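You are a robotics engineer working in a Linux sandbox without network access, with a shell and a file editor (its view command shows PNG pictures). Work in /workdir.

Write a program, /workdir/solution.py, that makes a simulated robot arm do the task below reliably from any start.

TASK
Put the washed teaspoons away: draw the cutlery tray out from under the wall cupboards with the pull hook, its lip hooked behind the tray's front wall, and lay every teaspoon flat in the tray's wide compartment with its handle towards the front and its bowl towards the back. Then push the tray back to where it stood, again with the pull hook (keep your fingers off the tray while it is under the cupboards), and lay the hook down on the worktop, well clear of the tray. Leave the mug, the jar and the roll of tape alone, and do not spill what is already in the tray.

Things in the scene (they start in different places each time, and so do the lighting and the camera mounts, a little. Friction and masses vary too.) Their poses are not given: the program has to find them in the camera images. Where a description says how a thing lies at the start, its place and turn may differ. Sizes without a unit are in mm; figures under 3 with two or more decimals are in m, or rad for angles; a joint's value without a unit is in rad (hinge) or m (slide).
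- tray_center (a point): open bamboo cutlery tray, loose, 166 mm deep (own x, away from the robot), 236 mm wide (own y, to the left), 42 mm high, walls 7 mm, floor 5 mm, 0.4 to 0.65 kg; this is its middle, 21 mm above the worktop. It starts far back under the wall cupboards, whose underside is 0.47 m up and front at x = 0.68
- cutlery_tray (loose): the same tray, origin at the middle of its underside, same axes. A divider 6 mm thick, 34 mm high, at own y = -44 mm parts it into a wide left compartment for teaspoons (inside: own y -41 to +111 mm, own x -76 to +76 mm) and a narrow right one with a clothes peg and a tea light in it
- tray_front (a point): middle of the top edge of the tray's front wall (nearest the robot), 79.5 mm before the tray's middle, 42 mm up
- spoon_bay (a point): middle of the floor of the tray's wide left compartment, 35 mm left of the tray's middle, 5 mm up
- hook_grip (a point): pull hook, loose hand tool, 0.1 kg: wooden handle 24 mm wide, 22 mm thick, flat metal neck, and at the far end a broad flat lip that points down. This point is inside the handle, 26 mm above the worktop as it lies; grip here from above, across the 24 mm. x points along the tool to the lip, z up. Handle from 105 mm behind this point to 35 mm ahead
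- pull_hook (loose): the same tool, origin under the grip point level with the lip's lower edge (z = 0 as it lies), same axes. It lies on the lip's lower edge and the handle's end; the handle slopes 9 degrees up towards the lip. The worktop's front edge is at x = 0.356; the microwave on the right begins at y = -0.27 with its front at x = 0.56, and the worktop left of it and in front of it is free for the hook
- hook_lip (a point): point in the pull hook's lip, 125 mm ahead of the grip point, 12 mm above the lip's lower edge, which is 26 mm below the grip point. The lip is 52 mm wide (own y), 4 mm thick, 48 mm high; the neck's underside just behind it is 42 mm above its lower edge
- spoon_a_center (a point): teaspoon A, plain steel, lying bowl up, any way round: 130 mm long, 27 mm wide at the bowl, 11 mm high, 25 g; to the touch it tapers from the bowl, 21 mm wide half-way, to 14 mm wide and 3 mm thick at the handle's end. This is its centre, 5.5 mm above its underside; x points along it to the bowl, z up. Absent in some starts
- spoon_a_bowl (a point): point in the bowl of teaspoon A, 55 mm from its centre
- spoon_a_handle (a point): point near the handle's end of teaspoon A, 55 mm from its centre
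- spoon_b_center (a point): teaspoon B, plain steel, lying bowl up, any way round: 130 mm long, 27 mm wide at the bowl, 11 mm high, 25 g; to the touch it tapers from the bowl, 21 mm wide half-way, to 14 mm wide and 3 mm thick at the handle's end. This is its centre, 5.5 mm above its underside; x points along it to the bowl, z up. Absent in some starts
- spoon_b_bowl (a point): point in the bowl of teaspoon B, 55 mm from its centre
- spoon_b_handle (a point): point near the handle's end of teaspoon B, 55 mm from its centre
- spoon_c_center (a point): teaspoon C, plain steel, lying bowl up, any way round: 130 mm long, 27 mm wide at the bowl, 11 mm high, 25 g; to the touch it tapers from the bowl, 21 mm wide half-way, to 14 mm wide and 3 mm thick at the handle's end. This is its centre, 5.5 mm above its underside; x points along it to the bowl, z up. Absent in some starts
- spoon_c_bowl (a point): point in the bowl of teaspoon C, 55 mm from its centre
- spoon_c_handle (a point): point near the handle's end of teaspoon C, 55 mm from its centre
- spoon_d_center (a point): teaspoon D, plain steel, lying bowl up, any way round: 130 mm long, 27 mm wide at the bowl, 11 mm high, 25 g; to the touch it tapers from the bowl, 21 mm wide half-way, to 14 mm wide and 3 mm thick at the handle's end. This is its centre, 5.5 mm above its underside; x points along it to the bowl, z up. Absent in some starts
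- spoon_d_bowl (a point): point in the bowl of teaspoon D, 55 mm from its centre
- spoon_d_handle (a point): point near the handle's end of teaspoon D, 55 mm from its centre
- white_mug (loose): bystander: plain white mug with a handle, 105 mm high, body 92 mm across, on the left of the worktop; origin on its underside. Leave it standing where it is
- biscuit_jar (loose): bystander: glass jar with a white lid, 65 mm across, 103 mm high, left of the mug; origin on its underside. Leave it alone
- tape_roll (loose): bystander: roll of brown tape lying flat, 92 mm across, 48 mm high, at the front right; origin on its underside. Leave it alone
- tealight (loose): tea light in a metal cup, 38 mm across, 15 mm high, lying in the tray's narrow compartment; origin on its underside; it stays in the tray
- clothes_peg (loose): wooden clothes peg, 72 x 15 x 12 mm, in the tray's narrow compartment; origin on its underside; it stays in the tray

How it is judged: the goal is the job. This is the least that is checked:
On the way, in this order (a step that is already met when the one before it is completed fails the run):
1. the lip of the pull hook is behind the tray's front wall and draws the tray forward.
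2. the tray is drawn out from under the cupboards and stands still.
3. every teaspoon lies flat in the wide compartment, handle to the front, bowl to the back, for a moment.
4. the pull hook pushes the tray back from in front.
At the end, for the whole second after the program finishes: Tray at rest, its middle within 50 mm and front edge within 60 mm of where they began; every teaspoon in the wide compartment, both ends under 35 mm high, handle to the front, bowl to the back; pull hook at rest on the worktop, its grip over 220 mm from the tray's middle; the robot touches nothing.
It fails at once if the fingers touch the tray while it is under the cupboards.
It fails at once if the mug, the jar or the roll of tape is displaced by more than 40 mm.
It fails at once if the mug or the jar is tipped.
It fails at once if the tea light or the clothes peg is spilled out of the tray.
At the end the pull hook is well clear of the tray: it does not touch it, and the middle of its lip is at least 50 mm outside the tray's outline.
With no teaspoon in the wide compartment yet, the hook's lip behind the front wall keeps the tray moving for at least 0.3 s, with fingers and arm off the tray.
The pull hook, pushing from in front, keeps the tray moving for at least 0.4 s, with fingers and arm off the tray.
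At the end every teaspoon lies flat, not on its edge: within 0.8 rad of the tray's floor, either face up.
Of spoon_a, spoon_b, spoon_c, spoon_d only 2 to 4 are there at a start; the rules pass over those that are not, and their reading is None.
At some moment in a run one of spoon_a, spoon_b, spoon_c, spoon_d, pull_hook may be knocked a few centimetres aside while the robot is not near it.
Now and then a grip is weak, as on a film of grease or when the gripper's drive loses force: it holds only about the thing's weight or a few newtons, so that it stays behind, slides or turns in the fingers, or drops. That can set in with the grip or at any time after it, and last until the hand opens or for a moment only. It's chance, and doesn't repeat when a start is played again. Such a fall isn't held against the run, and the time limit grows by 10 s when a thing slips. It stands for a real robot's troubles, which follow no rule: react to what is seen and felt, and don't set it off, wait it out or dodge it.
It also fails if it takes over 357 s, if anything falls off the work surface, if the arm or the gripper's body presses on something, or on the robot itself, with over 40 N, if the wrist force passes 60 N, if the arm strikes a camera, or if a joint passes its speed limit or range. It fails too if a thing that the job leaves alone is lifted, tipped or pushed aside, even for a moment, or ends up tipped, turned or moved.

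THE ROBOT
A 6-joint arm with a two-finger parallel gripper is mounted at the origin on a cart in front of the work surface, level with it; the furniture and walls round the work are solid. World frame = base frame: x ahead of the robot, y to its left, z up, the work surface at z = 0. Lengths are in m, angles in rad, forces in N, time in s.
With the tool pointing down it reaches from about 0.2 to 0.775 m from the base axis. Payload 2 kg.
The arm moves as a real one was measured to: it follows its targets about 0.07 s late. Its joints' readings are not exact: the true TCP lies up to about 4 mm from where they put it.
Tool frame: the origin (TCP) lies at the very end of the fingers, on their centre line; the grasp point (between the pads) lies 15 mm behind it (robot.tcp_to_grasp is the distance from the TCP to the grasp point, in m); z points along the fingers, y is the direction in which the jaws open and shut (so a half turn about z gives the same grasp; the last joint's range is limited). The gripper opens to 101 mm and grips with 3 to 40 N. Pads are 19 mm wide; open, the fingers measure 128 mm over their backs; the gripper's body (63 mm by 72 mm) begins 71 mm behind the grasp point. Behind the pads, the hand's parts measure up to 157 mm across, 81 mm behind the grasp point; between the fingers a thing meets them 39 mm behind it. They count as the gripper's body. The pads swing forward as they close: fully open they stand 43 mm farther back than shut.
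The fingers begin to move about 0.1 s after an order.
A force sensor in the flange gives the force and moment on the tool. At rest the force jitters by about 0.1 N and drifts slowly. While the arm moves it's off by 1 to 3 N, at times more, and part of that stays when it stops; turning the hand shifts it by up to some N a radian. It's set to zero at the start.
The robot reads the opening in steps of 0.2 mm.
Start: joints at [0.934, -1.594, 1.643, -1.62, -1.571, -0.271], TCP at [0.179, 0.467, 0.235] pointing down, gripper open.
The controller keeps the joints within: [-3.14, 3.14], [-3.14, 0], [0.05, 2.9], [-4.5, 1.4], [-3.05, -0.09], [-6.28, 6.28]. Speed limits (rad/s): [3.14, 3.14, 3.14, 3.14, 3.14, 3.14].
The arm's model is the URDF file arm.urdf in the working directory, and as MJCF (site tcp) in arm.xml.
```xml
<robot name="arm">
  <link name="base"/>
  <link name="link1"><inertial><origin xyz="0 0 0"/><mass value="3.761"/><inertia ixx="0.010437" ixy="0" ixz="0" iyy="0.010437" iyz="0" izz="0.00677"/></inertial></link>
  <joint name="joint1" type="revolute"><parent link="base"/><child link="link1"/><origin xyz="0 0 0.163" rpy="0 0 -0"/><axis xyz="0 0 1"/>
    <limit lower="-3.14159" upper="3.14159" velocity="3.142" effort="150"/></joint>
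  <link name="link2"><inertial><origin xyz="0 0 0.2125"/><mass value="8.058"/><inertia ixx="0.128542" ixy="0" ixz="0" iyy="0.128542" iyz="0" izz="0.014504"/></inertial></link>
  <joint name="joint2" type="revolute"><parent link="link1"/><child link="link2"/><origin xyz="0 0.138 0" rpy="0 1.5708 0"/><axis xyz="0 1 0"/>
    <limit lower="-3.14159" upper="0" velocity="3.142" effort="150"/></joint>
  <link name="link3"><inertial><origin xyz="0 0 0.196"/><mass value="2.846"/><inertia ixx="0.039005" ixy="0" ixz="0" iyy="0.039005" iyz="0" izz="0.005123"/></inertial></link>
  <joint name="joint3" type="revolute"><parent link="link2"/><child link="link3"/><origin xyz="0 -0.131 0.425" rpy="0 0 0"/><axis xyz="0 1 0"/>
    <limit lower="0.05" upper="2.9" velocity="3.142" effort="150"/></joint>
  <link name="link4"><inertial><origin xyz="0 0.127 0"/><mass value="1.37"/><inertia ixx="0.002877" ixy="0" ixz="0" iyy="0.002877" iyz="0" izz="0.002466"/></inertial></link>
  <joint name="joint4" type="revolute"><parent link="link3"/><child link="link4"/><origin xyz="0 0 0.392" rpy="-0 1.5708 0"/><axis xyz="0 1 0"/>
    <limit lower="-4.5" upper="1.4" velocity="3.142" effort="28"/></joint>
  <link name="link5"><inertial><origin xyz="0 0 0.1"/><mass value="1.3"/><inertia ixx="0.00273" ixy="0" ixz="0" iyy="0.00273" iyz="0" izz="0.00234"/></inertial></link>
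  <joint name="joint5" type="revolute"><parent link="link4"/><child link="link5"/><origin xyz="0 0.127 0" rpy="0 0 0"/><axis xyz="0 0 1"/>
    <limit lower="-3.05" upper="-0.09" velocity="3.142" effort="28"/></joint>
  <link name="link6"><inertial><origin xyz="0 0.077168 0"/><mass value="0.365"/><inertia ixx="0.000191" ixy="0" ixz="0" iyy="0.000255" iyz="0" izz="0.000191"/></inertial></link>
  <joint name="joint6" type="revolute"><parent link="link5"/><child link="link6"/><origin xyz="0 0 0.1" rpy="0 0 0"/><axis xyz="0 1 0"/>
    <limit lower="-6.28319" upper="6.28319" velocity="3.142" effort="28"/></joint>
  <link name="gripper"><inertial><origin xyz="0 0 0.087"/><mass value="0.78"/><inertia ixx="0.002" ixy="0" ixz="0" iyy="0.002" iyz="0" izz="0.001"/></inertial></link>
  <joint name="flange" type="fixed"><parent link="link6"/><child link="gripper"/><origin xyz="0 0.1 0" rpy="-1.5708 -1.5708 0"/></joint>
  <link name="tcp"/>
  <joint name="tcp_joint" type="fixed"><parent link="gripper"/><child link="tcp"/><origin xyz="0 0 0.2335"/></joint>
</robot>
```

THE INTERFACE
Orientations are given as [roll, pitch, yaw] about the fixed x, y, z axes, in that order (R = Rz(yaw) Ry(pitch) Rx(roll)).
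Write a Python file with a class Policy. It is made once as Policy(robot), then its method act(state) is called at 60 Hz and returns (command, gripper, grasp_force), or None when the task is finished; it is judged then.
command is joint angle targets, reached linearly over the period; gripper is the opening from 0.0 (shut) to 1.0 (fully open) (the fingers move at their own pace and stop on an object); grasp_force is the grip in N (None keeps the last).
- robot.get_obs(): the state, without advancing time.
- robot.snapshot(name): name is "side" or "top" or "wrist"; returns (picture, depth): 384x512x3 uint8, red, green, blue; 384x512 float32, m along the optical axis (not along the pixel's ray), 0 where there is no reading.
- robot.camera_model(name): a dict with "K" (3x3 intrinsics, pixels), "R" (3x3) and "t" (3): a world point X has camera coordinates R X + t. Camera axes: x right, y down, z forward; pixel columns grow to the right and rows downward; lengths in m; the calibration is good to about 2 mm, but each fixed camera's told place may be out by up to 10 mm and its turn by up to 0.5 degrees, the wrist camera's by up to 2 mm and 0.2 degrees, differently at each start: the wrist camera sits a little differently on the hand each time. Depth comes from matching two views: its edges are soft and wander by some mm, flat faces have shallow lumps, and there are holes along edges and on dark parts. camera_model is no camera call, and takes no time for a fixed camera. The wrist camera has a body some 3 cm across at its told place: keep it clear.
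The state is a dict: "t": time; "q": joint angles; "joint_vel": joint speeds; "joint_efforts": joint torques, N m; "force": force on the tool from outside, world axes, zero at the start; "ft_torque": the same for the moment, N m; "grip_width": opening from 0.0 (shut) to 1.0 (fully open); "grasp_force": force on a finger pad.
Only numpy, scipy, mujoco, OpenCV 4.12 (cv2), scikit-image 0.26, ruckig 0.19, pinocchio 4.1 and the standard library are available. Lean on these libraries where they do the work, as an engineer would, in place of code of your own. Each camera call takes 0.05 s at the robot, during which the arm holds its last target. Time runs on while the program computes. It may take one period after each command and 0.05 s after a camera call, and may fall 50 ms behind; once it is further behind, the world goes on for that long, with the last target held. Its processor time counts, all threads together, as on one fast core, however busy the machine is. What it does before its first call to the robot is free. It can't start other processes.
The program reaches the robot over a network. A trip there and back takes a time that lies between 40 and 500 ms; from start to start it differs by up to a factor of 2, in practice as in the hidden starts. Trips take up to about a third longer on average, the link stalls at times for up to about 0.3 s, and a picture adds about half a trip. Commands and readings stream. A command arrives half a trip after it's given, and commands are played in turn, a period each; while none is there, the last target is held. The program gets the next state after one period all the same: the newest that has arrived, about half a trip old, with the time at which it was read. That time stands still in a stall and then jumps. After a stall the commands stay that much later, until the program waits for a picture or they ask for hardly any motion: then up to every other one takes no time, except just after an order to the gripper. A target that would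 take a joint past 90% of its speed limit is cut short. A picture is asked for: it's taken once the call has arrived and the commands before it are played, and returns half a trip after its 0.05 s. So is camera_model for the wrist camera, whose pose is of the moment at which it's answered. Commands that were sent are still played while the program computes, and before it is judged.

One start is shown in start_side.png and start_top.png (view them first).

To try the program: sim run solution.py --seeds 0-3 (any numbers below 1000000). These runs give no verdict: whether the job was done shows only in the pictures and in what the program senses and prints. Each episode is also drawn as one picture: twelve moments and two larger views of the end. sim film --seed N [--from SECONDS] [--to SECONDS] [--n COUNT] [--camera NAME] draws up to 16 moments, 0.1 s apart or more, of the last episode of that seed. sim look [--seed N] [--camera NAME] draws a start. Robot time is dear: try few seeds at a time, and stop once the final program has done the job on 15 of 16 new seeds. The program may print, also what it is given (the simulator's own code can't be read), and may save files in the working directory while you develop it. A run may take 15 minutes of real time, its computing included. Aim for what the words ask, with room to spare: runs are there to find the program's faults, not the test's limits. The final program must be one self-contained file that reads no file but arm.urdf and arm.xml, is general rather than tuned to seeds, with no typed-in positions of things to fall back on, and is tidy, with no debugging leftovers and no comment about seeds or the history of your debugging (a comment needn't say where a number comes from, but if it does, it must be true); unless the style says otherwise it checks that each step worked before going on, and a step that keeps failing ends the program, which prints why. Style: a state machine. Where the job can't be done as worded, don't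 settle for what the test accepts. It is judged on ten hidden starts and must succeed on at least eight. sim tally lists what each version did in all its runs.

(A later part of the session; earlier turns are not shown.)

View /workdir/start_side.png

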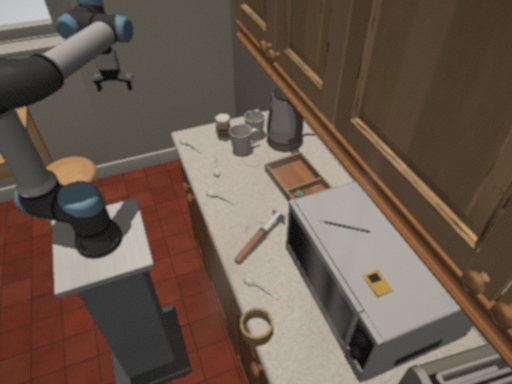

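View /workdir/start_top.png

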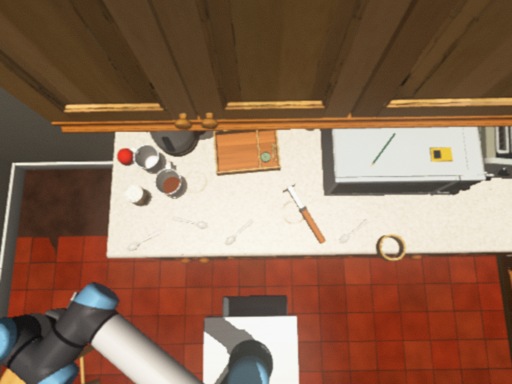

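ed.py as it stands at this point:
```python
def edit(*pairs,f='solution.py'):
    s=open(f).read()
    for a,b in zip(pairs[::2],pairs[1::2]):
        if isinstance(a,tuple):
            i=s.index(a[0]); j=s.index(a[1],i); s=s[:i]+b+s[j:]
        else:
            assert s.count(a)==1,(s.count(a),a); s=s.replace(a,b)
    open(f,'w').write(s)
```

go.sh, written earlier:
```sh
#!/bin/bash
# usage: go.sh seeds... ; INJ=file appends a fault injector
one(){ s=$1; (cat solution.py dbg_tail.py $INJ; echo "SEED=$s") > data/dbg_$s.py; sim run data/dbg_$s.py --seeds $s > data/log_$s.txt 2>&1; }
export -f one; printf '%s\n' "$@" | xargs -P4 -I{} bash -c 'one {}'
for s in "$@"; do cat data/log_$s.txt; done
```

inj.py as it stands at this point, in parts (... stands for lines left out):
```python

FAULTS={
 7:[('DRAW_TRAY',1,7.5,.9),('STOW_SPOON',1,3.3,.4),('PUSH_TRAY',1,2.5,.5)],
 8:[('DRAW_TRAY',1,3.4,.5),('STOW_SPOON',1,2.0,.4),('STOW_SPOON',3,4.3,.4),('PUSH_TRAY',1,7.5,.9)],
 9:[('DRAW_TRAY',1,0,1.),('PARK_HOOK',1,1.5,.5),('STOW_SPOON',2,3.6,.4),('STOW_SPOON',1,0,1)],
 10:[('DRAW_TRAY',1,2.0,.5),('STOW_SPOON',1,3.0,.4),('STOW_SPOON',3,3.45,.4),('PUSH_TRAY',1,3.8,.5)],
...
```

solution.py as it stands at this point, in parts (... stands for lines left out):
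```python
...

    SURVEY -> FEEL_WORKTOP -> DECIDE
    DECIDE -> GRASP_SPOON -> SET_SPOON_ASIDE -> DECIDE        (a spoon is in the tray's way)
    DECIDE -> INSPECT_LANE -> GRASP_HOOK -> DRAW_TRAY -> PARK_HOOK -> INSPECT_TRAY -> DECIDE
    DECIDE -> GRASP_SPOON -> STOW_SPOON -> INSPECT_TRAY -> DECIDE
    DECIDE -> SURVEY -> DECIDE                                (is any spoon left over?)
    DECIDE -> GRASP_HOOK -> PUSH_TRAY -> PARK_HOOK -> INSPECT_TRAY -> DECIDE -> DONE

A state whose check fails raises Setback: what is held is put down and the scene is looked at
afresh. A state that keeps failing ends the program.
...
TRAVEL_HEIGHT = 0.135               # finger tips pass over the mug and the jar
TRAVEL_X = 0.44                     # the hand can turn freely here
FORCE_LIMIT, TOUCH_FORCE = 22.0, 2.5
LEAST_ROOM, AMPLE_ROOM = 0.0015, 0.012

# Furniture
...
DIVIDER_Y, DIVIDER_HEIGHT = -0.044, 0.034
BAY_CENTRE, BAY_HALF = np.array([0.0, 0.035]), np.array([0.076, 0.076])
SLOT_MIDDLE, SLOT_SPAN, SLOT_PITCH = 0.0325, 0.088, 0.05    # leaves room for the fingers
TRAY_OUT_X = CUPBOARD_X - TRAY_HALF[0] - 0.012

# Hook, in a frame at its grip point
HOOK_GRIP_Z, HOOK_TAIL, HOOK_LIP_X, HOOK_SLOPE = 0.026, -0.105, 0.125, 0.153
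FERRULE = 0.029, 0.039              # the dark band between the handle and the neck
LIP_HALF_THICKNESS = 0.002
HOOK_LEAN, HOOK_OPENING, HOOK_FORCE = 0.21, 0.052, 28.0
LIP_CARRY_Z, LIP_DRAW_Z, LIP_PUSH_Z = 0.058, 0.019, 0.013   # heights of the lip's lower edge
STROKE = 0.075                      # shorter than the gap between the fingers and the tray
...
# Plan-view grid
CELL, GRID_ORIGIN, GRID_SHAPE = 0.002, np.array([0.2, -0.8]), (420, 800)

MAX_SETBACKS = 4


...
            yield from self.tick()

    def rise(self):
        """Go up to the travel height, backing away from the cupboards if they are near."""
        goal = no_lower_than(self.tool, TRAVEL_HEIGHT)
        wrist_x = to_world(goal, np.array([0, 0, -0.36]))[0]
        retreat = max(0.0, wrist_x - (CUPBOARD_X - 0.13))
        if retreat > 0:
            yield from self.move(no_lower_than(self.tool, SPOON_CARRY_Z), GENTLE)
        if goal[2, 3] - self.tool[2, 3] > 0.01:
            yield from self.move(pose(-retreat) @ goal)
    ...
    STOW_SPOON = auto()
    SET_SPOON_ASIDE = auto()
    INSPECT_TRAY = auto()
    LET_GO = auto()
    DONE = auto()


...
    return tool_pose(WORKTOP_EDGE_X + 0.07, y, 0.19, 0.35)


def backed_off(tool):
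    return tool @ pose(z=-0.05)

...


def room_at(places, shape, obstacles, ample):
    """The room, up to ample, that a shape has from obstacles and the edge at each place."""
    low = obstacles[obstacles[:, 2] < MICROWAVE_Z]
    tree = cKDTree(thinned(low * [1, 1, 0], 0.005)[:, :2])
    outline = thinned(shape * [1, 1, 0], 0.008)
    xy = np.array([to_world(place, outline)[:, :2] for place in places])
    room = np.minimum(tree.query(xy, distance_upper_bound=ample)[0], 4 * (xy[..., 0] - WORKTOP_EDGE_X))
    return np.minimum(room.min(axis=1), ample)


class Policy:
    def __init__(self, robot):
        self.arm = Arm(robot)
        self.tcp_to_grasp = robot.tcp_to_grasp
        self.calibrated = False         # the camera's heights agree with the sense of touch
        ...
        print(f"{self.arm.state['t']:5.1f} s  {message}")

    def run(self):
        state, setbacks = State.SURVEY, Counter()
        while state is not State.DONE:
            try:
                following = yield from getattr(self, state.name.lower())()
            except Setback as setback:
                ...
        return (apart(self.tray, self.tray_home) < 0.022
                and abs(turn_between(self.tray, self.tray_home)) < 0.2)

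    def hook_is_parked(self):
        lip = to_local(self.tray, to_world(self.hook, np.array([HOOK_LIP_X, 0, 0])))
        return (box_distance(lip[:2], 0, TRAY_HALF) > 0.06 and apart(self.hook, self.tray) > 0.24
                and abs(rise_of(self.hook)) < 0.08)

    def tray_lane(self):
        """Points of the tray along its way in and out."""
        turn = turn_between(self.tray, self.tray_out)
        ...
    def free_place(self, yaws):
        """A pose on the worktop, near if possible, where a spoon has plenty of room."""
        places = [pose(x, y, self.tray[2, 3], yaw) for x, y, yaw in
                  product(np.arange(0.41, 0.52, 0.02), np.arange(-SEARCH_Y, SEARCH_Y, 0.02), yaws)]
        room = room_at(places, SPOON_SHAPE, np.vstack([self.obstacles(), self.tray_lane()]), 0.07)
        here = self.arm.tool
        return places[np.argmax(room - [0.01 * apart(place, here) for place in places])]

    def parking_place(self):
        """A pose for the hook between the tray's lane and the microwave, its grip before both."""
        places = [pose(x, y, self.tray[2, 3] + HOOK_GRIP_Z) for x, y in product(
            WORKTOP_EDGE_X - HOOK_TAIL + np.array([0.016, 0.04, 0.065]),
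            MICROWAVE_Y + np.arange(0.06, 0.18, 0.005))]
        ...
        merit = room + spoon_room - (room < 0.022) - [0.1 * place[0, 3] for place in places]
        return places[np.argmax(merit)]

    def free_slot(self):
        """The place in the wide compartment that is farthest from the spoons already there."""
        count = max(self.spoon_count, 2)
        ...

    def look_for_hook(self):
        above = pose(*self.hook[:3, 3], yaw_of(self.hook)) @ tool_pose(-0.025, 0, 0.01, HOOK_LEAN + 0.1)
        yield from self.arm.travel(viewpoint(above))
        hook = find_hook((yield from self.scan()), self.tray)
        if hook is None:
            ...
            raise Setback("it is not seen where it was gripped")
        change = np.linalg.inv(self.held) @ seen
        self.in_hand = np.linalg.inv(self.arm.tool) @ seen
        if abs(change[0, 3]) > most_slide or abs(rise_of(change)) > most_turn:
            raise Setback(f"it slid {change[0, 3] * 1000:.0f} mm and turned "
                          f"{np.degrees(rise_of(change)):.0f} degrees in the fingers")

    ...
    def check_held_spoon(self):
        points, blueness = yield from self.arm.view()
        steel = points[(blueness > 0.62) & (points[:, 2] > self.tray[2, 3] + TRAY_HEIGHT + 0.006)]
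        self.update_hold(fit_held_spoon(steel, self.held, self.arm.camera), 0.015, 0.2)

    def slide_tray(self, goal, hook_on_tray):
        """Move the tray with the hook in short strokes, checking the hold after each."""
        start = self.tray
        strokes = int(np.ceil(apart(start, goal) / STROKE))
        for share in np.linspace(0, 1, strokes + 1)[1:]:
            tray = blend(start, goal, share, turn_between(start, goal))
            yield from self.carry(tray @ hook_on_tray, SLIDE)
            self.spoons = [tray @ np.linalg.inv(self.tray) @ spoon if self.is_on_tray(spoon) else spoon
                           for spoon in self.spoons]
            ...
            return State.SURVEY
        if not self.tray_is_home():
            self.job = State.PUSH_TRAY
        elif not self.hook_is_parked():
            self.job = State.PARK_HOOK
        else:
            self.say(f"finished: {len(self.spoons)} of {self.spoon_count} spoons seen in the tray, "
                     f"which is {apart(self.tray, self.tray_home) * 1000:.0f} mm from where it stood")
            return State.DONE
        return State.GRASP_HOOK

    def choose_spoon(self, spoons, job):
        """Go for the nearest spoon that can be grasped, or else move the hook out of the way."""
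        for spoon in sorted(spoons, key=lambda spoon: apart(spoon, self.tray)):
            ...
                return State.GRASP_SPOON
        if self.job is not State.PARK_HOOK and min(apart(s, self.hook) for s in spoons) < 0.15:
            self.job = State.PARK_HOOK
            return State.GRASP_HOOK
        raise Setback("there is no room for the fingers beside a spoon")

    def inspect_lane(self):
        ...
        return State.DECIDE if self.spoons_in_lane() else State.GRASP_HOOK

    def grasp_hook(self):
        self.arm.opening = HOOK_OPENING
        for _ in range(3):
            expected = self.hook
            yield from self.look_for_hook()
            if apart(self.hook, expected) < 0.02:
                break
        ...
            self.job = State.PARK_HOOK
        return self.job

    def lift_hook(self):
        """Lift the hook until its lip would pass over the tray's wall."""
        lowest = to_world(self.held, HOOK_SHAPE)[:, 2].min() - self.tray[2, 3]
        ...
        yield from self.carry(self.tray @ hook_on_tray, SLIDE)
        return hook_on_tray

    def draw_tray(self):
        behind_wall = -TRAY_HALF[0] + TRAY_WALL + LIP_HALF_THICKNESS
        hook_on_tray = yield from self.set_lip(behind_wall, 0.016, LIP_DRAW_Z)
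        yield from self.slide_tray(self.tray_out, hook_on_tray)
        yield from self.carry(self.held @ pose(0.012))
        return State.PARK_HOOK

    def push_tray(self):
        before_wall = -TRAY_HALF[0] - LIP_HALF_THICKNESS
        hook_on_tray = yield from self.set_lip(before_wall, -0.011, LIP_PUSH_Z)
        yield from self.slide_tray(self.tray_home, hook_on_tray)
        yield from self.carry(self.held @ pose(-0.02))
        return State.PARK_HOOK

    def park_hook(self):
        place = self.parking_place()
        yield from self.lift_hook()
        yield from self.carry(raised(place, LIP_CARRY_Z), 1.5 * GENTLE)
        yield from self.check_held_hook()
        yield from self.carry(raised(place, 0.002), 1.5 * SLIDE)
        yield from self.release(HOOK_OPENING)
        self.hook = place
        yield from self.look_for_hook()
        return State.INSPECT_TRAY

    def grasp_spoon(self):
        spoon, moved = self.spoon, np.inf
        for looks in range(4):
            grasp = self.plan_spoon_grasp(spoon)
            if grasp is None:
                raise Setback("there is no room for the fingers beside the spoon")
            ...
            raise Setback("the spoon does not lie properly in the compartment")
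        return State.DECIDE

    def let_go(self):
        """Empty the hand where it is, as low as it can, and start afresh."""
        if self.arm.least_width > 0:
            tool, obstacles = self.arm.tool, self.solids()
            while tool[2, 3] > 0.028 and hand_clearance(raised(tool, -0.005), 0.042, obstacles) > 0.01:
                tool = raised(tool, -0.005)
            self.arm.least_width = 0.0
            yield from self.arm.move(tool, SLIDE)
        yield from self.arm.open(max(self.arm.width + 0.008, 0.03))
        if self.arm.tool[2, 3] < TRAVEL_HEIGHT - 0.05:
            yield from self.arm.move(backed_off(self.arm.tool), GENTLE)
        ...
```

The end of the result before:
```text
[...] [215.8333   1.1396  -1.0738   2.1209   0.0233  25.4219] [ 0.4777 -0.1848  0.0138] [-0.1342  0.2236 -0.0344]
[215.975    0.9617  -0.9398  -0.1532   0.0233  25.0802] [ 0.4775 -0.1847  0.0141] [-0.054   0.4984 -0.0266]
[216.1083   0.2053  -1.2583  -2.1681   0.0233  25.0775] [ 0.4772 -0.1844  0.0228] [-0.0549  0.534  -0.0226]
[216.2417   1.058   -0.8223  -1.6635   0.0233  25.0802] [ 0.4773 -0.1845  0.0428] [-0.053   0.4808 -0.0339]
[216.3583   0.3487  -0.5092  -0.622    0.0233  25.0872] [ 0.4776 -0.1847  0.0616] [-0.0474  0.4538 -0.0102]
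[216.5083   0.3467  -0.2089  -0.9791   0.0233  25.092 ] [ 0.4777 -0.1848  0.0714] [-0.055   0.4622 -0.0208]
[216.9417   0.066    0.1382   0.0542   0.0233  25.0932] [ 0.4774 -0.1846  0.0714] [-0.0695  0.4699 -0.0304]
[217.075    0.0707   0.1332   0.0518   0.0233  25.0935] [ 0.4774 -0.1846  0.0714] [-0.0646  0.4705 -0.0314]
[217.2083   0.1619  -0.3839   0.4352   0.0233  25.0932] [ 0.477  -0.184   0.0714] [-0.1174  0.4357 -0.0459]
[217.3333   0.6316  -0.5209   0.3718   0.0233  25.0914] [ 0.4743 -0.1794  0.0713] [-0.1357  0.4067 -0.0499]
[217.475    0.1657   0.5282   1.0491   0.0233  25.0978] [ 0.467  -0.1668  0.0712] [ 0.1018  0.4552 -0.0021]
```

```bash
cd /workdir; python - <<'E'
from ed import edit
edit(
"-> INSPECT_TRAY -> DECIDE -> DONE\n","-> INSPECT_TRAY -> DECIDE\n    DECIDE -> INSPECT_HOOK -> DONE\n",
"    LET_GO = auto()\n","    INSPECT_HOOK = auto()\n    LET_GO = auto()\n",
"LEAST_ROOM, AMPLE","LIGHT_GRIP = 6.0                    # a thing that lands early gives way in the fingers\nLEAST_ROOM, AMPLE",
"TRAY_HALF[0] - 0.012\n","TRAY_HALF[0] - 0.009\n",
"MAX_SETBACKS = 4","MAX_SETBACKS, MAX_DECISIONS = 4, 25",
"""backing away from the cupboards if they are near.""","""backing away from the cupboards and the microwave.""",
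"""        if retreat > 0:
""","""        if goal[1, 3] < MICROWAVE_Y:
            retreat = max(retreat, goal[0, 3] - TRAVEL_X)
        if retreat > 0:
""",
"""        state, setbacks = State.SURVEY, Counter()
        while state is not State.DONE:
""","""        state, visits, setbacks = State.SURVEY, Counter(), Counter()
        while state is not State.DONE:
            visits[state] += 1
            if visits[State.DECIDE] > MAX_DECISIONS:
                self.say("giving up, as the same jobs keep coming round without progress")
                return
""",
("    def hook_is_parked","    def tray_lane"),"",
"\n\nclass Policy:",'''

def lies_clear(hook, tray):
    """Whether the hook rests on the worktop, well clear of the tray."""
    lip = to_local(tray, to_world(hook, np.array([HOOK_LIP_X, 0, 0])))
    return (box_distance(lip[:2], 0, TRAY_HALF) > 0.06 and apart(hook, tray) > 0.24
            and abs(rise_of(hook)) < 0.08)


class Policy:''',
"elif not self.hook_is_parked():","elif not lies_clear(self.hook, self.tray):",
("            self.say(f\"finished","        return State.GRASP_HOOK\n\n    def choose"),"            return State.INSPECT_HOOK\n",
"    def let_go(self):",'''    def inspect_hook(self):
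        """Last of all, see that the hook still lies clear of the tray."""
        self.arm.opening = HOOK_OPENING
        yield from self.look_for_hook()
        if not lies_clear(self.hook, self.tray):
            return State.DECIDE
        self.say(f"finished: {len(self.spoons)} of {self.spoon_count} spoons seen in the tray, "
                 f"which is {apart(self.tray, self.tray_home) * 1000:.0f} mm from where it stood")
        return State.DONE

    def let_go(self):''',
("        places = [pose(x, y, self.tray[2, 3] + HOOK_GRIP_Z)","    def free_slot"),'''        inside_edge = WORKTOP_EDGE_X - HOOK_TAIL + 0.012
        places = [pose(inside_edge + x, MICROWAVE_Y + y, self.tray[2, 3] + HOOK_GRIP_Z)
                  for x, y in product((0, -0.02, 0.03, 0.06), np.arange(0.045, 0.18, 0.005))]
        room = room_at(places, HOOK_SHAPE, np.vstack([self.fixtures, self.tray_lane()]), 0.06)
        spoon_room = room_at(places, HOOK_SHAPE, np.vstack([self.solids(), *self.spoon_points()]), 0.035)
        fit = (room > 0.008) & [lies_clear(place @ pose(0.015), self.tray_home) for place in places]
        return places[np.argmax(fit + room + spoon_room
                                - [0.2 * abs(place[0, 3] - inside_edge) for place in places])]

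    def low_route(self, goal):
        """Waypoints that take the held hook round the tray to a goal at its height, or None."""
        start = raised(self.held, goal[2, 3] - self.held[2, 3])
        dx, dy = start[:2, 3] - goal[:2, 3]
        for corners in ([], [pose(y=dy) @ goal], [pose(x=dx) @ goal]):
            route = [start, *corners, goal]
            way = [blend(a, b, share, turn_between(a, b))
                   for a, b in zip(route, route[1:]) for share in np.linspace(0, 1, 15)]
            if room_at(way, HOOK_SHAPE, self.solids(), 0.01).min() > 0.005:
                return route
        return None

''',
"""    room = np.minimum(tree.query(xy, distance_upper_bound=ample)[0], 4 * (xy[..., 0] - WORKTOP_EDGE_X))
    return np.minimum(room.min(axis=1), ample)""","""    return np.minimum(tree.query(xy, distance_upper_bound=ample)[0].min(axis=1), ample)""",
"from obstacles and the edge at","from obstacles at",
"""        room = room_at(places, SPOON_SHAPE""","""        places = [place for place in places
                  if to_world(place, SPOON_SHAPE)[:, 0].min() > WORKTOP_EDGE_X + 0.02]
        room = room_at(places, SPOON_SHAPE""",
"np.arange(0.41, 0.52, 0.02)","WORKTOP_EDGE_X + np.arange(0.07, 0.16, 0.02)",
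"if abs(change[0, 3]) > most_slide or","slide = np.linalg.norm(change[:3, 3])\n        if slide > most_slide or",
"{change[0, 3] * 1000:.0f} mm and","{slide * 1000:.0f} mm and",
"""        self.update_hold(fit_held_spoon(steel""","""        steel = steel[on_grid(steel)]
        steel = steel[self.bystanders[cells_of(steel)] == 0]
        self.update_hold(fit_held_spoon(steel""",
("    def lift_hook","    def grasp_spoon"),'''    def draw_tray(self):
        """Bring the lip over the front wall, lower it behind the wall and pull."""
        yield from self.approach_tray(LIP_DRAW_Z)
        yield from self.carry(self.tray @ hook_on_tray(LIP_BEFORE_WALL - LIP_GAP, LIP_CARRY_Z))
        yield from self.carry(self.tray @ hook_on_tray(LIP_BEHIND_WALL + LIP_GAP, LIP_CARRY_Z))
        yield from self.check_held_hook()
        yield from self.carry(self.tray @ hook_on_tray(LIP_BEHIND_WALL + LIP_GAP, LIP_DRAW_Z), SLIDE)
        yield from self.slide_tray(self.tray_out, hook_on_tray(LIP_BEHIND_WALL, LIP_DRAW_Z))
        yield from self.carry(self.held @ pose(LIP_GAP))
        return State.PARK_HOOK

    def push_tray(self):
        """Set the lip against the outside of the front wall and push."""
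        yield from self.approach_tray(LIP_PUSH_Z)
        yield from self.slide_tray(self.tray_home, hook_on_tray(LIP_BEFORE_WALL, LIP_PUSH_Z))
        yield from self.carry(self.held @ pose(-2 * LIP_GAP))
        return State.PARK_HOOK

    def park_hook(self):
        place = self.parking_place()
        yield from self.bring_hook(raised(place, LIP_DRAW_Z))
        self.arm.grip_force = LIGHT_GRIP
        yield from self.carry(raised(place, 0.002), SLIDE)
        yield from self.release(self.arm.width + 0.014)
        self.hook, self.arm.opening = place, self.arm.width
        yield from self.look_for_hook()
        return State.INSPECT_TRAY

''',
"        self.hook, self.arm.opening = place, self.arm.width\n","        self.hook = place\n",
"        self.arm.opening = HOOK_OPENING\n        yield from self.look_for_hook()","        yield from self.look_for_hook()",
"        self.arm.opening = HOOK_OPENING\n        for _ in","        for _ in",
"        yield from self.arm.travel(viewpoint(above))","        self.arm.opening = HOOK_OPENING\n        yield from self.arm.travel(viewpoint(above))",
("    def slide_tray","        strokes ="),'''    def bring_hook(self, goal):
        """Carry the hook to a pose, or to just above it, and check the hold.

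        It stays low where the way is free, so that it has not far to fall.
        """
        route = self.low_route(goal)
        if route is None:
            route = [raised(hook, self.tray[2, 3] + LIP_CARRY_Z - to_world(hook, HOOK_SHAPE)[:, 2].min())
                     for hook in (self.held, goal)]
        for waypoint in route:
            yield from self.carry(waypoint)
        yield from self.check_held_hook()

    def approach_tray(self, height):
        """Lift the hook off the worktop, and bring its lip just before the tray's front wall."""
        yield from self.carry(raised(self.held, height))
        yield from self.check_held_hook()
        goal = self.tray @ hook_on_tray(LIP_BEFORE_WALL - LIP_GAP, height)
        yield from self.bring_hook(goal)
        yield from self.carry(goal, SLIDE)

    def slide_tray(self, goal, contact):
        """Move the tray with the hook in short strokes, checking the hold after each."""
        start = self.tray
        yield from self.carry(start @ contact, SLIDE)
''',
"self.carry(tray @ hook_on_tray, SLIDE)","self.carry(tray @ contact, SLIDE)",
"LIP_HALF_THICKNESS = 0.002\n","LIP_BEFORE_WALL = -TRAY_HALF[0] - 0.002                    # where on the tray the lip touches\nLIP_BEHIND_WALL = -TRAY_HALF[0] + TRAY_WALL + 0.002\nLIP_GAP = 0.011\n",
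"def backed_off(tool):",'''def hook_on_tray(lip_x, lip_height):
    """The hook's pose in the tray's frame, given where the lower edge of its lip is."""
    return pose(lip_x - HOOK_LIP_X, 0, lip_height + HOOK_GRIP_Z)


def backed_off(tool):''',
("        if self.arm.least_width > 0:\n            tool,","        yield from self.arm.open(max"),'''        if self.arm.least_width > 0:
            self.arm.grip_force, self.arm.least_width = LIGHT_GRIP, 0.0
''',
('''"""Empty the hand where''',"        yield from self.arm.open(max"),'''"""Empty the hand where it is, and start afresh."""
''',
)
E
cat > inj.py <<'E'

FAULTS={
 7:[('STOW_SPOON',1,'x',.475),('PUSH_TRAY',1,3.5,.5)],
 10:[('STOW_SPOON',1,'x',.46),('STOW_SPOON',3,'x',.49),('PUSH_TRAY',1,4.5,.5)],
 11:[('PARK_HOOK',1,1.0,.5),('STOW_SPOON',2,'x',.505),('STOW_SPOON',4,'x',.52)],
 12:[('DRAW_TRAY',1,4.,.5),('STOW_SPOON',2,'x',.482),('STOW_SPOON',4,'x',.535)],
}
_c=Counter(); _last=[None,0]; _armed=[0,-9]
def inject(s,r):
    t=s.arm.state['t']
    if _last[0]!=(s.cur,s.t0): _last[0]=(s.cur,s.t0); _c[s.cur]+=1; _last[1]=s.arm.width; _armed[0]=0
    o=r[0],(_last[1]+.005)/.101,r[2]
    for st,n,d,T in FAULTS.get(SEED,[]):
        if st==s.cur and n==_c[st]:
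            if d=='x':
                h=s.held
                if _armed[0]==0 and t-s.t0>2 and h[2,3]<.07 and h[0,3]<.445: _armed[0]=1
                if _armed[0]==1 and h[0,3]>T: _armed[:]=2,t
                if t<_armed[1]+.4: return o
            elif d<=t-s.t0<d+T: return o
    return r
E
INJ=inj.py ./go.sh 7 10 11 12
```

```text
seed 7: stopped at 198.71 s: the force at the wrist passed 60 N (198.71 s, 6.47 s of it while the program computed)
  peaks (forces smoothed over 0.04 s; joint_speed as a share of its limit): {'wrist_N': 60.03, 'joint_speed': 0.62}
  printed:
     18.8 s  SURVEY F7 tray (773.8 4.2 2.6 y-4.3 r0.0) hook (529.0 -146.4 29.2 y13.0 r-0.2) spoons (471.8 -363.9 1.9 y10.5 r0.0) (507.0 401.8 2.9 y-158.1 r0.0) (434.0 156.2 2.0 y67.9 r0.0) (451.2 3.4 1.8 y-15.2 r0.0) 
     32.4 s  FEEL_WORKTOP F7 1.1 
     37.3 s  GRASP_SPOON F4 w=21.3 f=12.5 (8.0 -0.0 0.9 y-0.0 r8.6) 
     43.9 s  SET_SPOON_ASIDE F3  
     46.6 s  INSPECT_LANE F3  
     50.7 s  GRASP_HOOK F4 w=23.3 f=25.6 (3.1 -0.0 -14.7 y0.0 r12.0) 
     63.9 s  DRAW_TRAY F3  [2.5 0.6 r-0.0] [-0.5 -0.1 r-0.0] [-0.5 -0.1 r0.0] [-0.5 -0.0 r0.0] [-0.5 -0.0 r-0.0] [2.5 0.4 r0.0]
     71.3 s  PARK_HOOK F4 (471.7 -184.5 28.4 y0.2 r-0.1) [-0.5 -0.1 r0.0]
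     73.7 s  INSPECT_TRAY F3 tray (589.8 11.4 1.4 y0.0 r0.0) in:  n=4 
     79.6 s  GRASP_SPOON F7 w=21.5 f=12.5 (8.0 -0.0 0.9 y-0.0 r8.6) 
     84.5 s  STOW_SPOON failed: it slipped out of the fingers
     85.5 s  LET_GO F3  [-1.1 -0.3 r0.8]
    101.0 s  SURVEY F5 tray (589.7 11.3 1.5 y-0.1 r0.0) hook (471.3 -183.6 28.4 y0.2 r-0.1) spoons (471.4 -364.1 0.6 y10.0 r0.0) (506.7 401.0 1.9 y-158.6 r0.0) (385.7 132.9 0.9 y73.6 r0.0) (597.3 4.0 6.3 y-2.1 r0.1) 
    106.6 s  GRASP_SPOON F6 w=21.5 f=12.7 (8.0 -0.0 0.9 y-0.0 r8.6) 
    113.3 s  STOW_SPOON F4  [-1.6 0.1 r1.2] [0.1 -0.2 r-0.3]
    116.2 s  INSPECT_TRAY F2 tray (589.7 11.4 1.4 y0.0 r0.0) in: (1.5 77.5 5.2 y0.3 r-0.0) (7.8 -7.3 4.7 y-2.9 r-0.0) n=4 
    122.1 s  GRASP_SPOON F3 w=20.4 f=13.2 (8.0 0.0 3.2 y-0.0 r22.9) 
    129.6 s  STOW_SPOON F3  [-1.1 0.4 r0.1] [-0.2 -0.2 r-0.2]
    132.3 s  INSPECT_TRAY F3 tray (589.7 11.2 1.4 y0.0 r0.0) in: (0.7 48.9 5.1 y0.2 r0.1) (1.7 77.7 5.2 y0.4 r-0.2) (8.0 -7.0 4.9 y-2.9 r-0.3) n=4 
    138.0 s  GRASP_SPOON F5 w=22.4 f=12.4 (8.0 -0.0 0.9 y180.0 r-8.6) 
    147.1 s  STOW_SPOON F7  [-7.2 -0.6 r0.5] [-0.9 0.2 r0.2]
    154.3 s  INSPECT_TRAY F6 tray (589.8 11.4 1.4 y0.1 r0.0) in: (1.4 77.5 5.2 y0.0 r-0.1) (7.8 -6.7 4.9 y-2.3 r0.0) (0.6 48.5 5.0 y-0.3 r-0.2) (0.1 18.7 5.0 y0.0 r-0.1) n=4 
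    168.1 s  SURVEY F4 tray (589.7 11.3 1.5 y-0.1 r0.0) hook (470.7 -183.6 28.3 y0.3 r-0.1) spoons (590.6 88.6 6.5 y0.5 r-0.1) (597.1 4.5 6.4 y-1.6 r0.1) (590.0 59.6 6.6 y0.3 r0.3) (589.5 29.9 6.4 y0.8 r0.1) 
    173.0 s  GRASP_HOOK F5 w=23.3 f=25.4 (3.1 -0.0 -14.7 y-0.0 r12.0) 
    177.7 s  PUSH_TRAY failed: it slipped out of the fingers
    178.9 s  LET_GO failed: the hand ran into something
    179.8 s  LET_GO F2  [2.5 0.6 r-0.2]
    193.9 s  SURVEY F3 tray (589.6 11.4 1.4 y0.0 r0.0) hook (357.8 13.8 14.2 y-4.8 r6.4) spoons (590.5 88.5 6.5 y0.6 r-0.1) (597.6 4.4 6.3 y-1.7 r-0.0) (590.0 59.5 6.5 y0.2 r0.1) (589.6 29.8 6.4 y0.7 r0.0) 
seed 7 drawn, picture: /workdir/pics/film_26_7.png
1 run
seed 10: ran (226.95 s, 7.7 s of it while the program computed)
  peaks (forces smoothed over 0.04 s; joint_speed as a share of its limit): {'wrist_N': 45.18, 'joint_speed': 0.62}
  printed:
     18.3 s  SURVEY F6 tray (775.0 -44.0 -0.1 y-5.2 r0.0) hook (490.6 -141.5 26.3 y17.2 r-0.2) spoons (489.4 -371.7 -1.0 y22.1 r0.0) (440.7 398.7 0.1 y-179.8 r0.0) (482.9 -34.9 -1.2 y-46.4 r0.0) 
     29.8 s  FEEL_WORKTOP F7 -1.4 
     35.9 s  GRASP_SPOON F4 w=21.5 f=12.6 (8.0 0.0 0.9 y0.0 r8.6) 
     43.7 s  SET_SPOON_ASIDE F4  
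     45.9 s  INSPECT_LANE F3  
     49.9 s  GRASP_HOOK F4 w=23.3 f=25.3 (3.1 -0.0 -14.7 y-0.0 r12.0) 
     62.3 s  DRAW_TRAY F4  [-0.5 0.7 r0.0] [-0.5 -0.1 r0.0] [-0.5 -0.1 r0.0] [-0.5 -0.1 r-0.0] [-0.5 -0.0 r0.0] [2.5 0.4 r0.0]
     69.3 s  PARK_HOOK F4 (473.3 -208.3 28.4 y-0.3 r-0.2) [-0.5 -0.1 r0.1]
     71.5 s  INSPECT_TRAY F2 tray (590.3 -35.2 0.9 y-0.2 r0.0) in:  n=3 
     77.0 s  GRASP_SPOON F6 w=21.5 f=12.8 (8.0 -0.0 0.9 y-0.0 r8.6) 
     81.1 s  STOW_SPOON failed: it slipped out of the fingers
     82.1 s  LET_GO F4  [-2.1 0.6 r0.9]
     96.9 s  SURVEY F5 tray (590.3 -35.4 0.9 y-0.2 r0.0) hook (470.8 -207.6 27.3 y-0.1 r-0.2) spoons (439.7 398.5 1.6 y-180.0 r0.0) (489.1 -371.8 0.1 y21.6 r0.0) (424.1 -41.6 0.5 y6.3 r0.0) 
    101.4 s  GRASP_SPOON F5 w=21.5 f=12.9 (8.0 -0.0 0.9 y-0.0 r8.6) 
    107.1 s  STOW_SPOON F5  [-2.9 0.6 r0.9] [0.5 0.1 r0.1]
    109.7 s  INSPECT_TRAY F4 tray (590.4 -35.3 0.9 y-0.3 r0.0) in: (0.9 -9.9 5.0 y0.9 r-0.3) n=3 
    116.5 s  GRASP_SPOON F4 w=21.7 f=12.6 (8.0 -0.0 0.9 y180.0 r-8.6) 
    121.8 s  STOW_SPOON failed: it slipped out of the fingers
    122.8 s  LET_GO F2  [-1.1 0.3 r0.6]
    138.0 s  SURVEY F4 tray (590.3 -35.4 0.9 y-0.2 r0.0) hook (471.8 -207.5 27.5 y-0.2 r-0.2) spoons (590.9 -45.2 5.9 y1.1 r0.0) (440.0 398.6 1.5 y180.0 r0.0) (583.8 44.8 6.3 y2.6 r-0.1) 
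    144.7 s  GRASP_SPOON F5 w=21.5 f=12.9 (8.0 0.0 0.9 y0.0 r8.6) 
    152.5 s  STOW_SPOON F4  [-2.8 0.4 r0.6] [-0.2 0.1 r0.2]
    155.3 s  INSPECT_TRAY F2 tray (590.5 -35.3 0.9 y-0.3 r0.0) in: (-7.9 80.4 5.3 y2.0 r-0.3) (1.0 -9.9 4.8 y0.9 r-0.3) (1.4 34.2 5.2 y1.5 r0.3) n=3 
    169.1 s  SURVEY F3 tray (590.5 -35.1 1.0 y-0.3 r0.0) hook (471.5 -207.6 27.4 y-0.2 r-0.2) spoons (590.9 -45.3 5.8 y1.1 r-0.1) (584.1 44.8 6.3 y2.6 r-0.2) (591.5 -1.5 6.2 y2.1 r0.1) 
    173.7 s  GRASP_HOOK F5 w=23.3 f=25.4 (3.1 -0.0 -14.7 y-0.0 r12.0) 
    180.4 s  PUSH_TRAY failed: the hand ran into something
    183.3 s  PARK_HOOK failed: it slid 36 mm and turned 6 degrees in the fingers
    184.1 s  LET_GO F2  [-0.5 0.7 r0.1] [2.5 -1.8 r-4.4] [-24.5 -26.2 r6.0]
    197.5 s  SURVEY F4 tray (590.4 -35.4 1.1 y-0.2 r0.0) hook (449.2 -203.7 26.9 y-1.2 r0.1) spoons (591.0 -45.3 5.9 y1.1 r-0.0) (583.9 44.8 6.4 y2.6 r-0.2) (591.3 -1.5 6.2 y2.1 r-0.1) 
    202.3 s  GRASP_HOOK F6 w=23.3 f=24.7 (3.1 0.0 -14.7 y0.0 r12.0) 
    213.4 s  PUSH_TRAY F4  [-0.5 0.8 r0.1] [-0.5 -0.0 r-0.0] [-0.5 -0.1 r0.0] [2.5 0.4 r0.0] [-0.5 -0.1 r0.0]
    219.3 s  PARK_HOOK F5 (472.8 -203.0 28.1 y-0.5 r-0.1) [-0.5 -0.0 r-0.1]
    222.6 s  INSPECT_TRAY F2 tray (773.5 -44.3 0.9 y-5.5 r0.0) in: (3.3 34.3 5.3 y1.8 r-0.3) (3.0 -9.9 4.8 y0.9 r-0.2) (-3.6 80.7 5.6 y2.1 r-0.6) n=3 
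    225.5 s  finished: 3 of 3 spoons seen in the tray, which is 2 mm from where it stood
    225.5 s  INSPECT_HOOK F2  
seed 10 drawn, picture: /workdir/pics/film_24_10.png
1 run
seed 11: ran (246.87 s, 8.85 s of it while the program computed)
  peaks (forces smoothed over 0.04 s; joint_speed as a share of its limit): {'wrist_N': 6.42, 'joint_speed': 0.63}
  printed:
     18.9 s  SURVEY F4 tray (722.3 -42.4 0.2 y-7.0 r0.0) hook (481.6 -212.8 27.6 y17.6 r-0.2) spoons (470.1 -376.7 -0.0 y19.8 r0.0) (428.0 66.1 -0.4 y59.7 r0.0) (440.6 244.9 0.0 y39.2 r0.0) (521.6 377.8 0.4 y127.9 r0.0) 
     30.8 s  FEEL_WORKTOP F7 -0.7 
     33.6 s  INSPECT_LANE F3  
     38.0 s  GRASP_HOOK F3 w=23.3 f=25.6 (3.1 0.0 -14.7 y-0.0 r12.0) 
     41.7 s  DRAW_TRAY failed: it slid 3 mm and turned -7 degrees in the fingers
     44.5 s  PARK_HOOK failed: it slid 18 mm and turned -0 degrees in the fingers
     45.3 s  LET_GO F8  [2.5 1.0 r-0.1] [-0.5 -2.7 r-6.5] [-0.5 -18.0 r-0.1]
     60.2 s  SURVEY F9 tray (721.9 -42.6 0.9 y-7.1 r0.0) hook (473.5 -209.9 28.1 y10.4 r-0.2) spoons (428.1 66.5 0.4 y59.9 r0.0) (440.4 244.9 0.8 y39.2 r0.0) (521.2 377.2 1.2 y127.4 r0.0) (514.7 -365.8 0.7 y20.5 r0.0) 
     62.5 s  INSPECT_LANE F2  
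     66.8 s  GRASP_HOOK F6 w=23.3 f=25.3 (3.1 0.0 -14.7 y0.0 r12.0) 
     67.7 s  DRAW_TRAY failed: it slid 18 mm and turned 0 degrees in the fingers
     68.1 s  PARK_HOOK failed: it slipped out of the fingers
     69.2 s  LET_GO F2  [2.5 -18.0 r0.0]
     83.8 s  SURVEY F3 tray (721.9 -42.7 1.0 y-7.0 r0.0) hook (473.5 -211.3 28.1 y10.4 r-0.2) spoons (440.6 244.8 0.8 y39.4 r0.0) (428.5 67.4 0.4 y60.1 r0.0) (521.5 376.9 1.2 y127.2 r0.0) 
     86.1 s  INSPECT_LANE F3  
     90.4 s  GRASP_HOOK F4 w=23.3 f=25.6 (3.1 0.0 -14.7 y-0.0 r12.0) 
    102.1 s  DRAW_TRAY F3  [-0.5 0.7 r0.1] [-0.5 -0.1 r-0.1] [-0.5 -0.1 r0.1] [-0.5 -0.1 r0.0] [-0.5 -0.1 r-0.1]
    109.4 s  PARK_HOOK F6 (472.3 -211.5 28.3 y0.2 r-0.1) [2.5 0.4 r0.0]
    111.8 s  INSPECT_TRAY F3 tray (589.4 -33.4 1.0 y0.2 r0.0) in:  n=3 
    117.0 s  GRASP_SPOON F7 w=21.3 f=12.3 (8.0 0.0 0.9 y0.0 r8.6) 
    123.4 s  STOW_SPOON F4  [-1.1 0.2 r0.6] [0.1 -0.1 r-0.0]
    126.2 s  INSPECT_TRAY F3 tray (589.4 -33.4 1.0 y0.2 r0.0) in: (0.7 -12.5 4.9 y-0.5 r-0.1) n=3 
    130.9 s  GRASP_SPOON F5 w=21.5 f=12.4 (8.0 -0.0 0.9 y-0.0 r8.6) 
    135.3 s  STOW_SPOON failed: it slipped out of the fingers
    136.3 s  LET_GO F1  [-1.6 0.4 r0.7]
    151.3 s  SURVEY F5 tray (589.4 -33.3 1.1 y0.1 r0.0) hook (471.2 -210.5 28.1 y0.4 r-0.2) spoons (590.0 -45.9 5.9 y0.2 r0.1) (521.3 377.0 1.2 y127.3 r0.0) (580.3 46.3 5.9 y1.7 r-0.3) (514.7 -365.7 0.8 y20.5 r0.0) 
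    156.1 s  GRASP_SPOON failed: the spoon is not where it was expected
    156.9 s  LET_GO F0  
    173.4 s  SURVEY F6 tray (589.5 -33.3 1.0 y0.3 r0.0) hook (471.6 -210.5 28.2 y0.3 r-0.2) spoons (589.9 -46.0 6.0 y0.3 r0.2) (521.2 377.2 1.2 y127.2 r0.0) (580.2 46.2 5.8 y1.8 r-0.3) 
    180.1 s  GRASP_SPOON F6 w=21.5 f=13.0 (8.0 0.0 3.2 y0.0 r-22.9) 
    188.8 s  SET_SPOON_ASIDE F3  
    192.8 s  GRASP_SPOON F3 w=21.3 f=12.3 (8.0 -0.0 0.9 y-0.0 r8.6) 
    202.2 s  STOW_SPOON F6  [-1.6 -0.2 r-0.0] [-0.3 -0.1 r-0.1]
    205.0 s  INSPECT_TRAY F3 tray (589.3 -33.3 1.0 y0.2 r0.0) in: (0.7 -12.7 4.9 y-0.4 r0.0) (-9.6 80.1 5.0 y0.8 r-0.2) (1.6 48.0 5.1 y0.2 r-0.5) n=3 
    219.7 s  SURVEY F3 tray (589.2 -33.4 1.0 y0.2 r0.0) hook (470.4 -210.5 28.0 y0.4 r-0.2) spoons (589.9 -46.0 5.9 y0.2 r0.0) (589.7 14.4 5.9 y1.1 r-0.0) (580.2 46.2 5.9 y1.8 r-0.1) 
    224.5 s  GRASP_HOOK F5 w=23.3 f=25.6 (3.1 -0.0 -14.7 y0.0 r12.0) 
    234.7 s  PUSH_TRAY F3  [-0.5 0.5 r-0.1] [-0.5 -0.0 r0.0] [-0.5 -0.1 r0.0] [-0.5 -0.1 r0.0]
    240.8 s  PARK_HOOK F3 (475.0 -211.5 28.3 y0.2 r-0.2) [-0.5 -0.1 r-0.1]
    243.3 s  INSPECT_TRAY F2 tray (722.6 -42.7 0.8 y-6.9 r0.0) in: (-5.6 80.6 5.3 y0.8 r-0.4) (2.2 48.4 5.1 y0.2 r-0.2) (2.4 -12.2 4.7 y-0.4 r-0.5) n=3 
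    245.4 s  finished: 3 of 4 spoons seen in the tray, which is 0 mm from where it stood
    245.4 s  INSPECT_HOOK F5  
seed 11 drawn, picture: /workdir/pics/film_23_11.png
1 run
seed 12: ran (213.79 s, 8.76 s of it while the program computed)
  peaks (forces smoothed over 0.04 s; joint_speed as a share of its limit): {'wrist_N': 9.44, 'joint_speed': 0.6}
  printed:
     18.5 s  SURVEY F3 tray (729.3 50.6 3.6 y-5.0 r0.0) hook (495.6 -118.2 30.2 y-0.5 r-0.2) spoons (408.5 -356.0 2.3 y-84.6 r0.0) (455.9 86.6 2.1 y169.3 r0.0) (503.9 407.0 4.0 y74.7 r0.0) 
     32.6 s  FEEL_WORKTOP F10 1.8 
     39.2 s  GRASP_SPOON F8 w=21.7 f=12.7 (8.0 0.0 0.9 y0.0 r8.6) 
     45.9 s  SET_SPOON_ASIDE F6  
     48.3 s  INSPECT_LANE F2  
     52.5 s  GRASP_HOOK F3 w=23.7 f=9.8 (3.1 -0.0 -14.7 y-0.0 r12.0) 
     53.4 s  DRAW_TRAY failed: it slid 19 mm and turned 0 degrees in the fingers
     53.8 s  PARK_HOOK failed: it slipped out of the fingers
     54.9 s  LET_GO F2  [-0.5 -18.8 r0.1]
     69.6 s  SURVEY F3 tray (730.3 50.5 2.2 y-4.9 r0.0) hook (496.2 -118.0 28.7 y-0.6 r-0.2) spoons (548.3 419.0 2.4 y65.8 r0.0) (408.9 -356.4 0.4 y-84.5 r0.0) (425.9 183.8 1.2 y90.7 r0.0) 
     71.9 s  INSPECT_LANE F3  
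     76.2 s  GRASP_HOOK F3 w=23.3 f=25.4 (3.1 0.0 -14.7 y0.0 r12.0) 
     88.2 s  DRAW_TRAY F3  [-0.5 0.2 r0.1] [-0.5 -0.1 r0.0] [-0.5 -0.1 r0.0] [2.5 0.3 r-0.0] [-0.5 -0.0 r0.0]
     96.1 s  PARK_HOOK F3 (471.5 -179.6 28.4 y-0.0 r-0.2) [-0.5 -0.1 r-0.0]
     98.6 s  INSPECT_TRAY F2 tray (587.3 57.3 1.6 y-0.0 r0.0) in:  n=3 
    104.3 s  GRASP_SPOON F7 w=21.5 f=12.8 (8.0 0.0 0.9 y0.0 r8.6) 
    111.2 s  STOW_SPOON F5  [-0.3 -0.0 r1.0] [0.3 -0.1 r-0.0]
    114.0 s  INSPECT_TRAY F3 tray (587.3 57.3 1.6 y-0.1 r0.0) in: (-0.6 -10.5 4.8 y-0.3 r0.1) n=3 
    119.9 s  GRASP_SPOON F4 w=21.7 f=12.8 (8.0 -0.0 0.9 y-0.0 r8.6) 
    125.4 s  STOW_SPOON failed: it slipped out of the fingers
    126.5 s  LET_GO F3  [-1.4 0.0 r1.2]
    141.3 s  SURVEY F5 tray (587.2 57.3 1.7 y-0.0 r0.0) hook (471.8 -178.3 28.4 y0.4 r-0.1) spoons (577.5 134.8 7.0 y0.6 r-0.3) (548.4 419.2 2.4 y65.7 r0.0) (586.5 46.7 6.6 y0.4 r0.1) 
    142.1 s  DECIDE failed: there is no room for the fingers beside a spoon
    145.3 s  LET_GO F1  
    158.9 s  SURVEY F3 tray (587.2 57.3 1.7 y-0.0 r0.0) hook (469.5 -178.2 28.0 y0.4 r-0.1) spoons (577.9 134.8 7.0 y0.6 r-0.1) (586.3 46.7 6.5 y0.4 r-0.1) (548.3 419.4 2.5 y66.0 r0.0) 
    159.5 s  DECIDE failed: there is no room for the fingers beside a spoon
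    162.7 s  LET_GO F1  
    176.3 s  SURVEY F3 tray (587.2 57.2 1.7 y-0.1 r0.0) hook (470.5 -178.3 28.2 y0.5 r-0.1) spoons (577.9 134.8 6.9 y0.5 r-0.3) (548.5 419.2 2.4 y65.6 r0.0) (586.4 46.7 6.7 y0.4 r0.2) 
    177.0 s  DECIDE failed: there is no room for the fingers beside a spoon
    180.2 s  LET_GO F0  
    193.8 s  SURVEY F4 tray (587.4 57.3 1.7 y-0.1 r0.0) hook (469.3 -178.2 28.0 y0.3 r-0.2) spoons (577.7 134.8 6.9 y0.6 r-0.2) (586.6 46.7 6.6 y0.4 r0.1) (548.4 419.2 2.5 y66.1 r0.0) 
    194.6 s  DECIDE failed: there is no room for the fingers beside a spoon
    197.8 s  LET_GO F1  
    211.4 s  SURVEY F4 tray (587.3 57.2 1.7 y-0.1 r0.0) hook (471.9 -178.2 28.3 y0.4 r-0.2) spoons (577.2 134.7 6.9 y0.6 r-0.2) (548.3 418.8 2.5 y65.6 r0.0) (586.5 46.7 6.6 y0.4 r0.0) 
    212.1 s  DECIDE failed: there is no room for the fingers beside a spoon
    212.1 s  giving up, as DECIDE keeps failing
seed 12 drawn, picture: /workdir/pics/film_25_12.png
1 run
```

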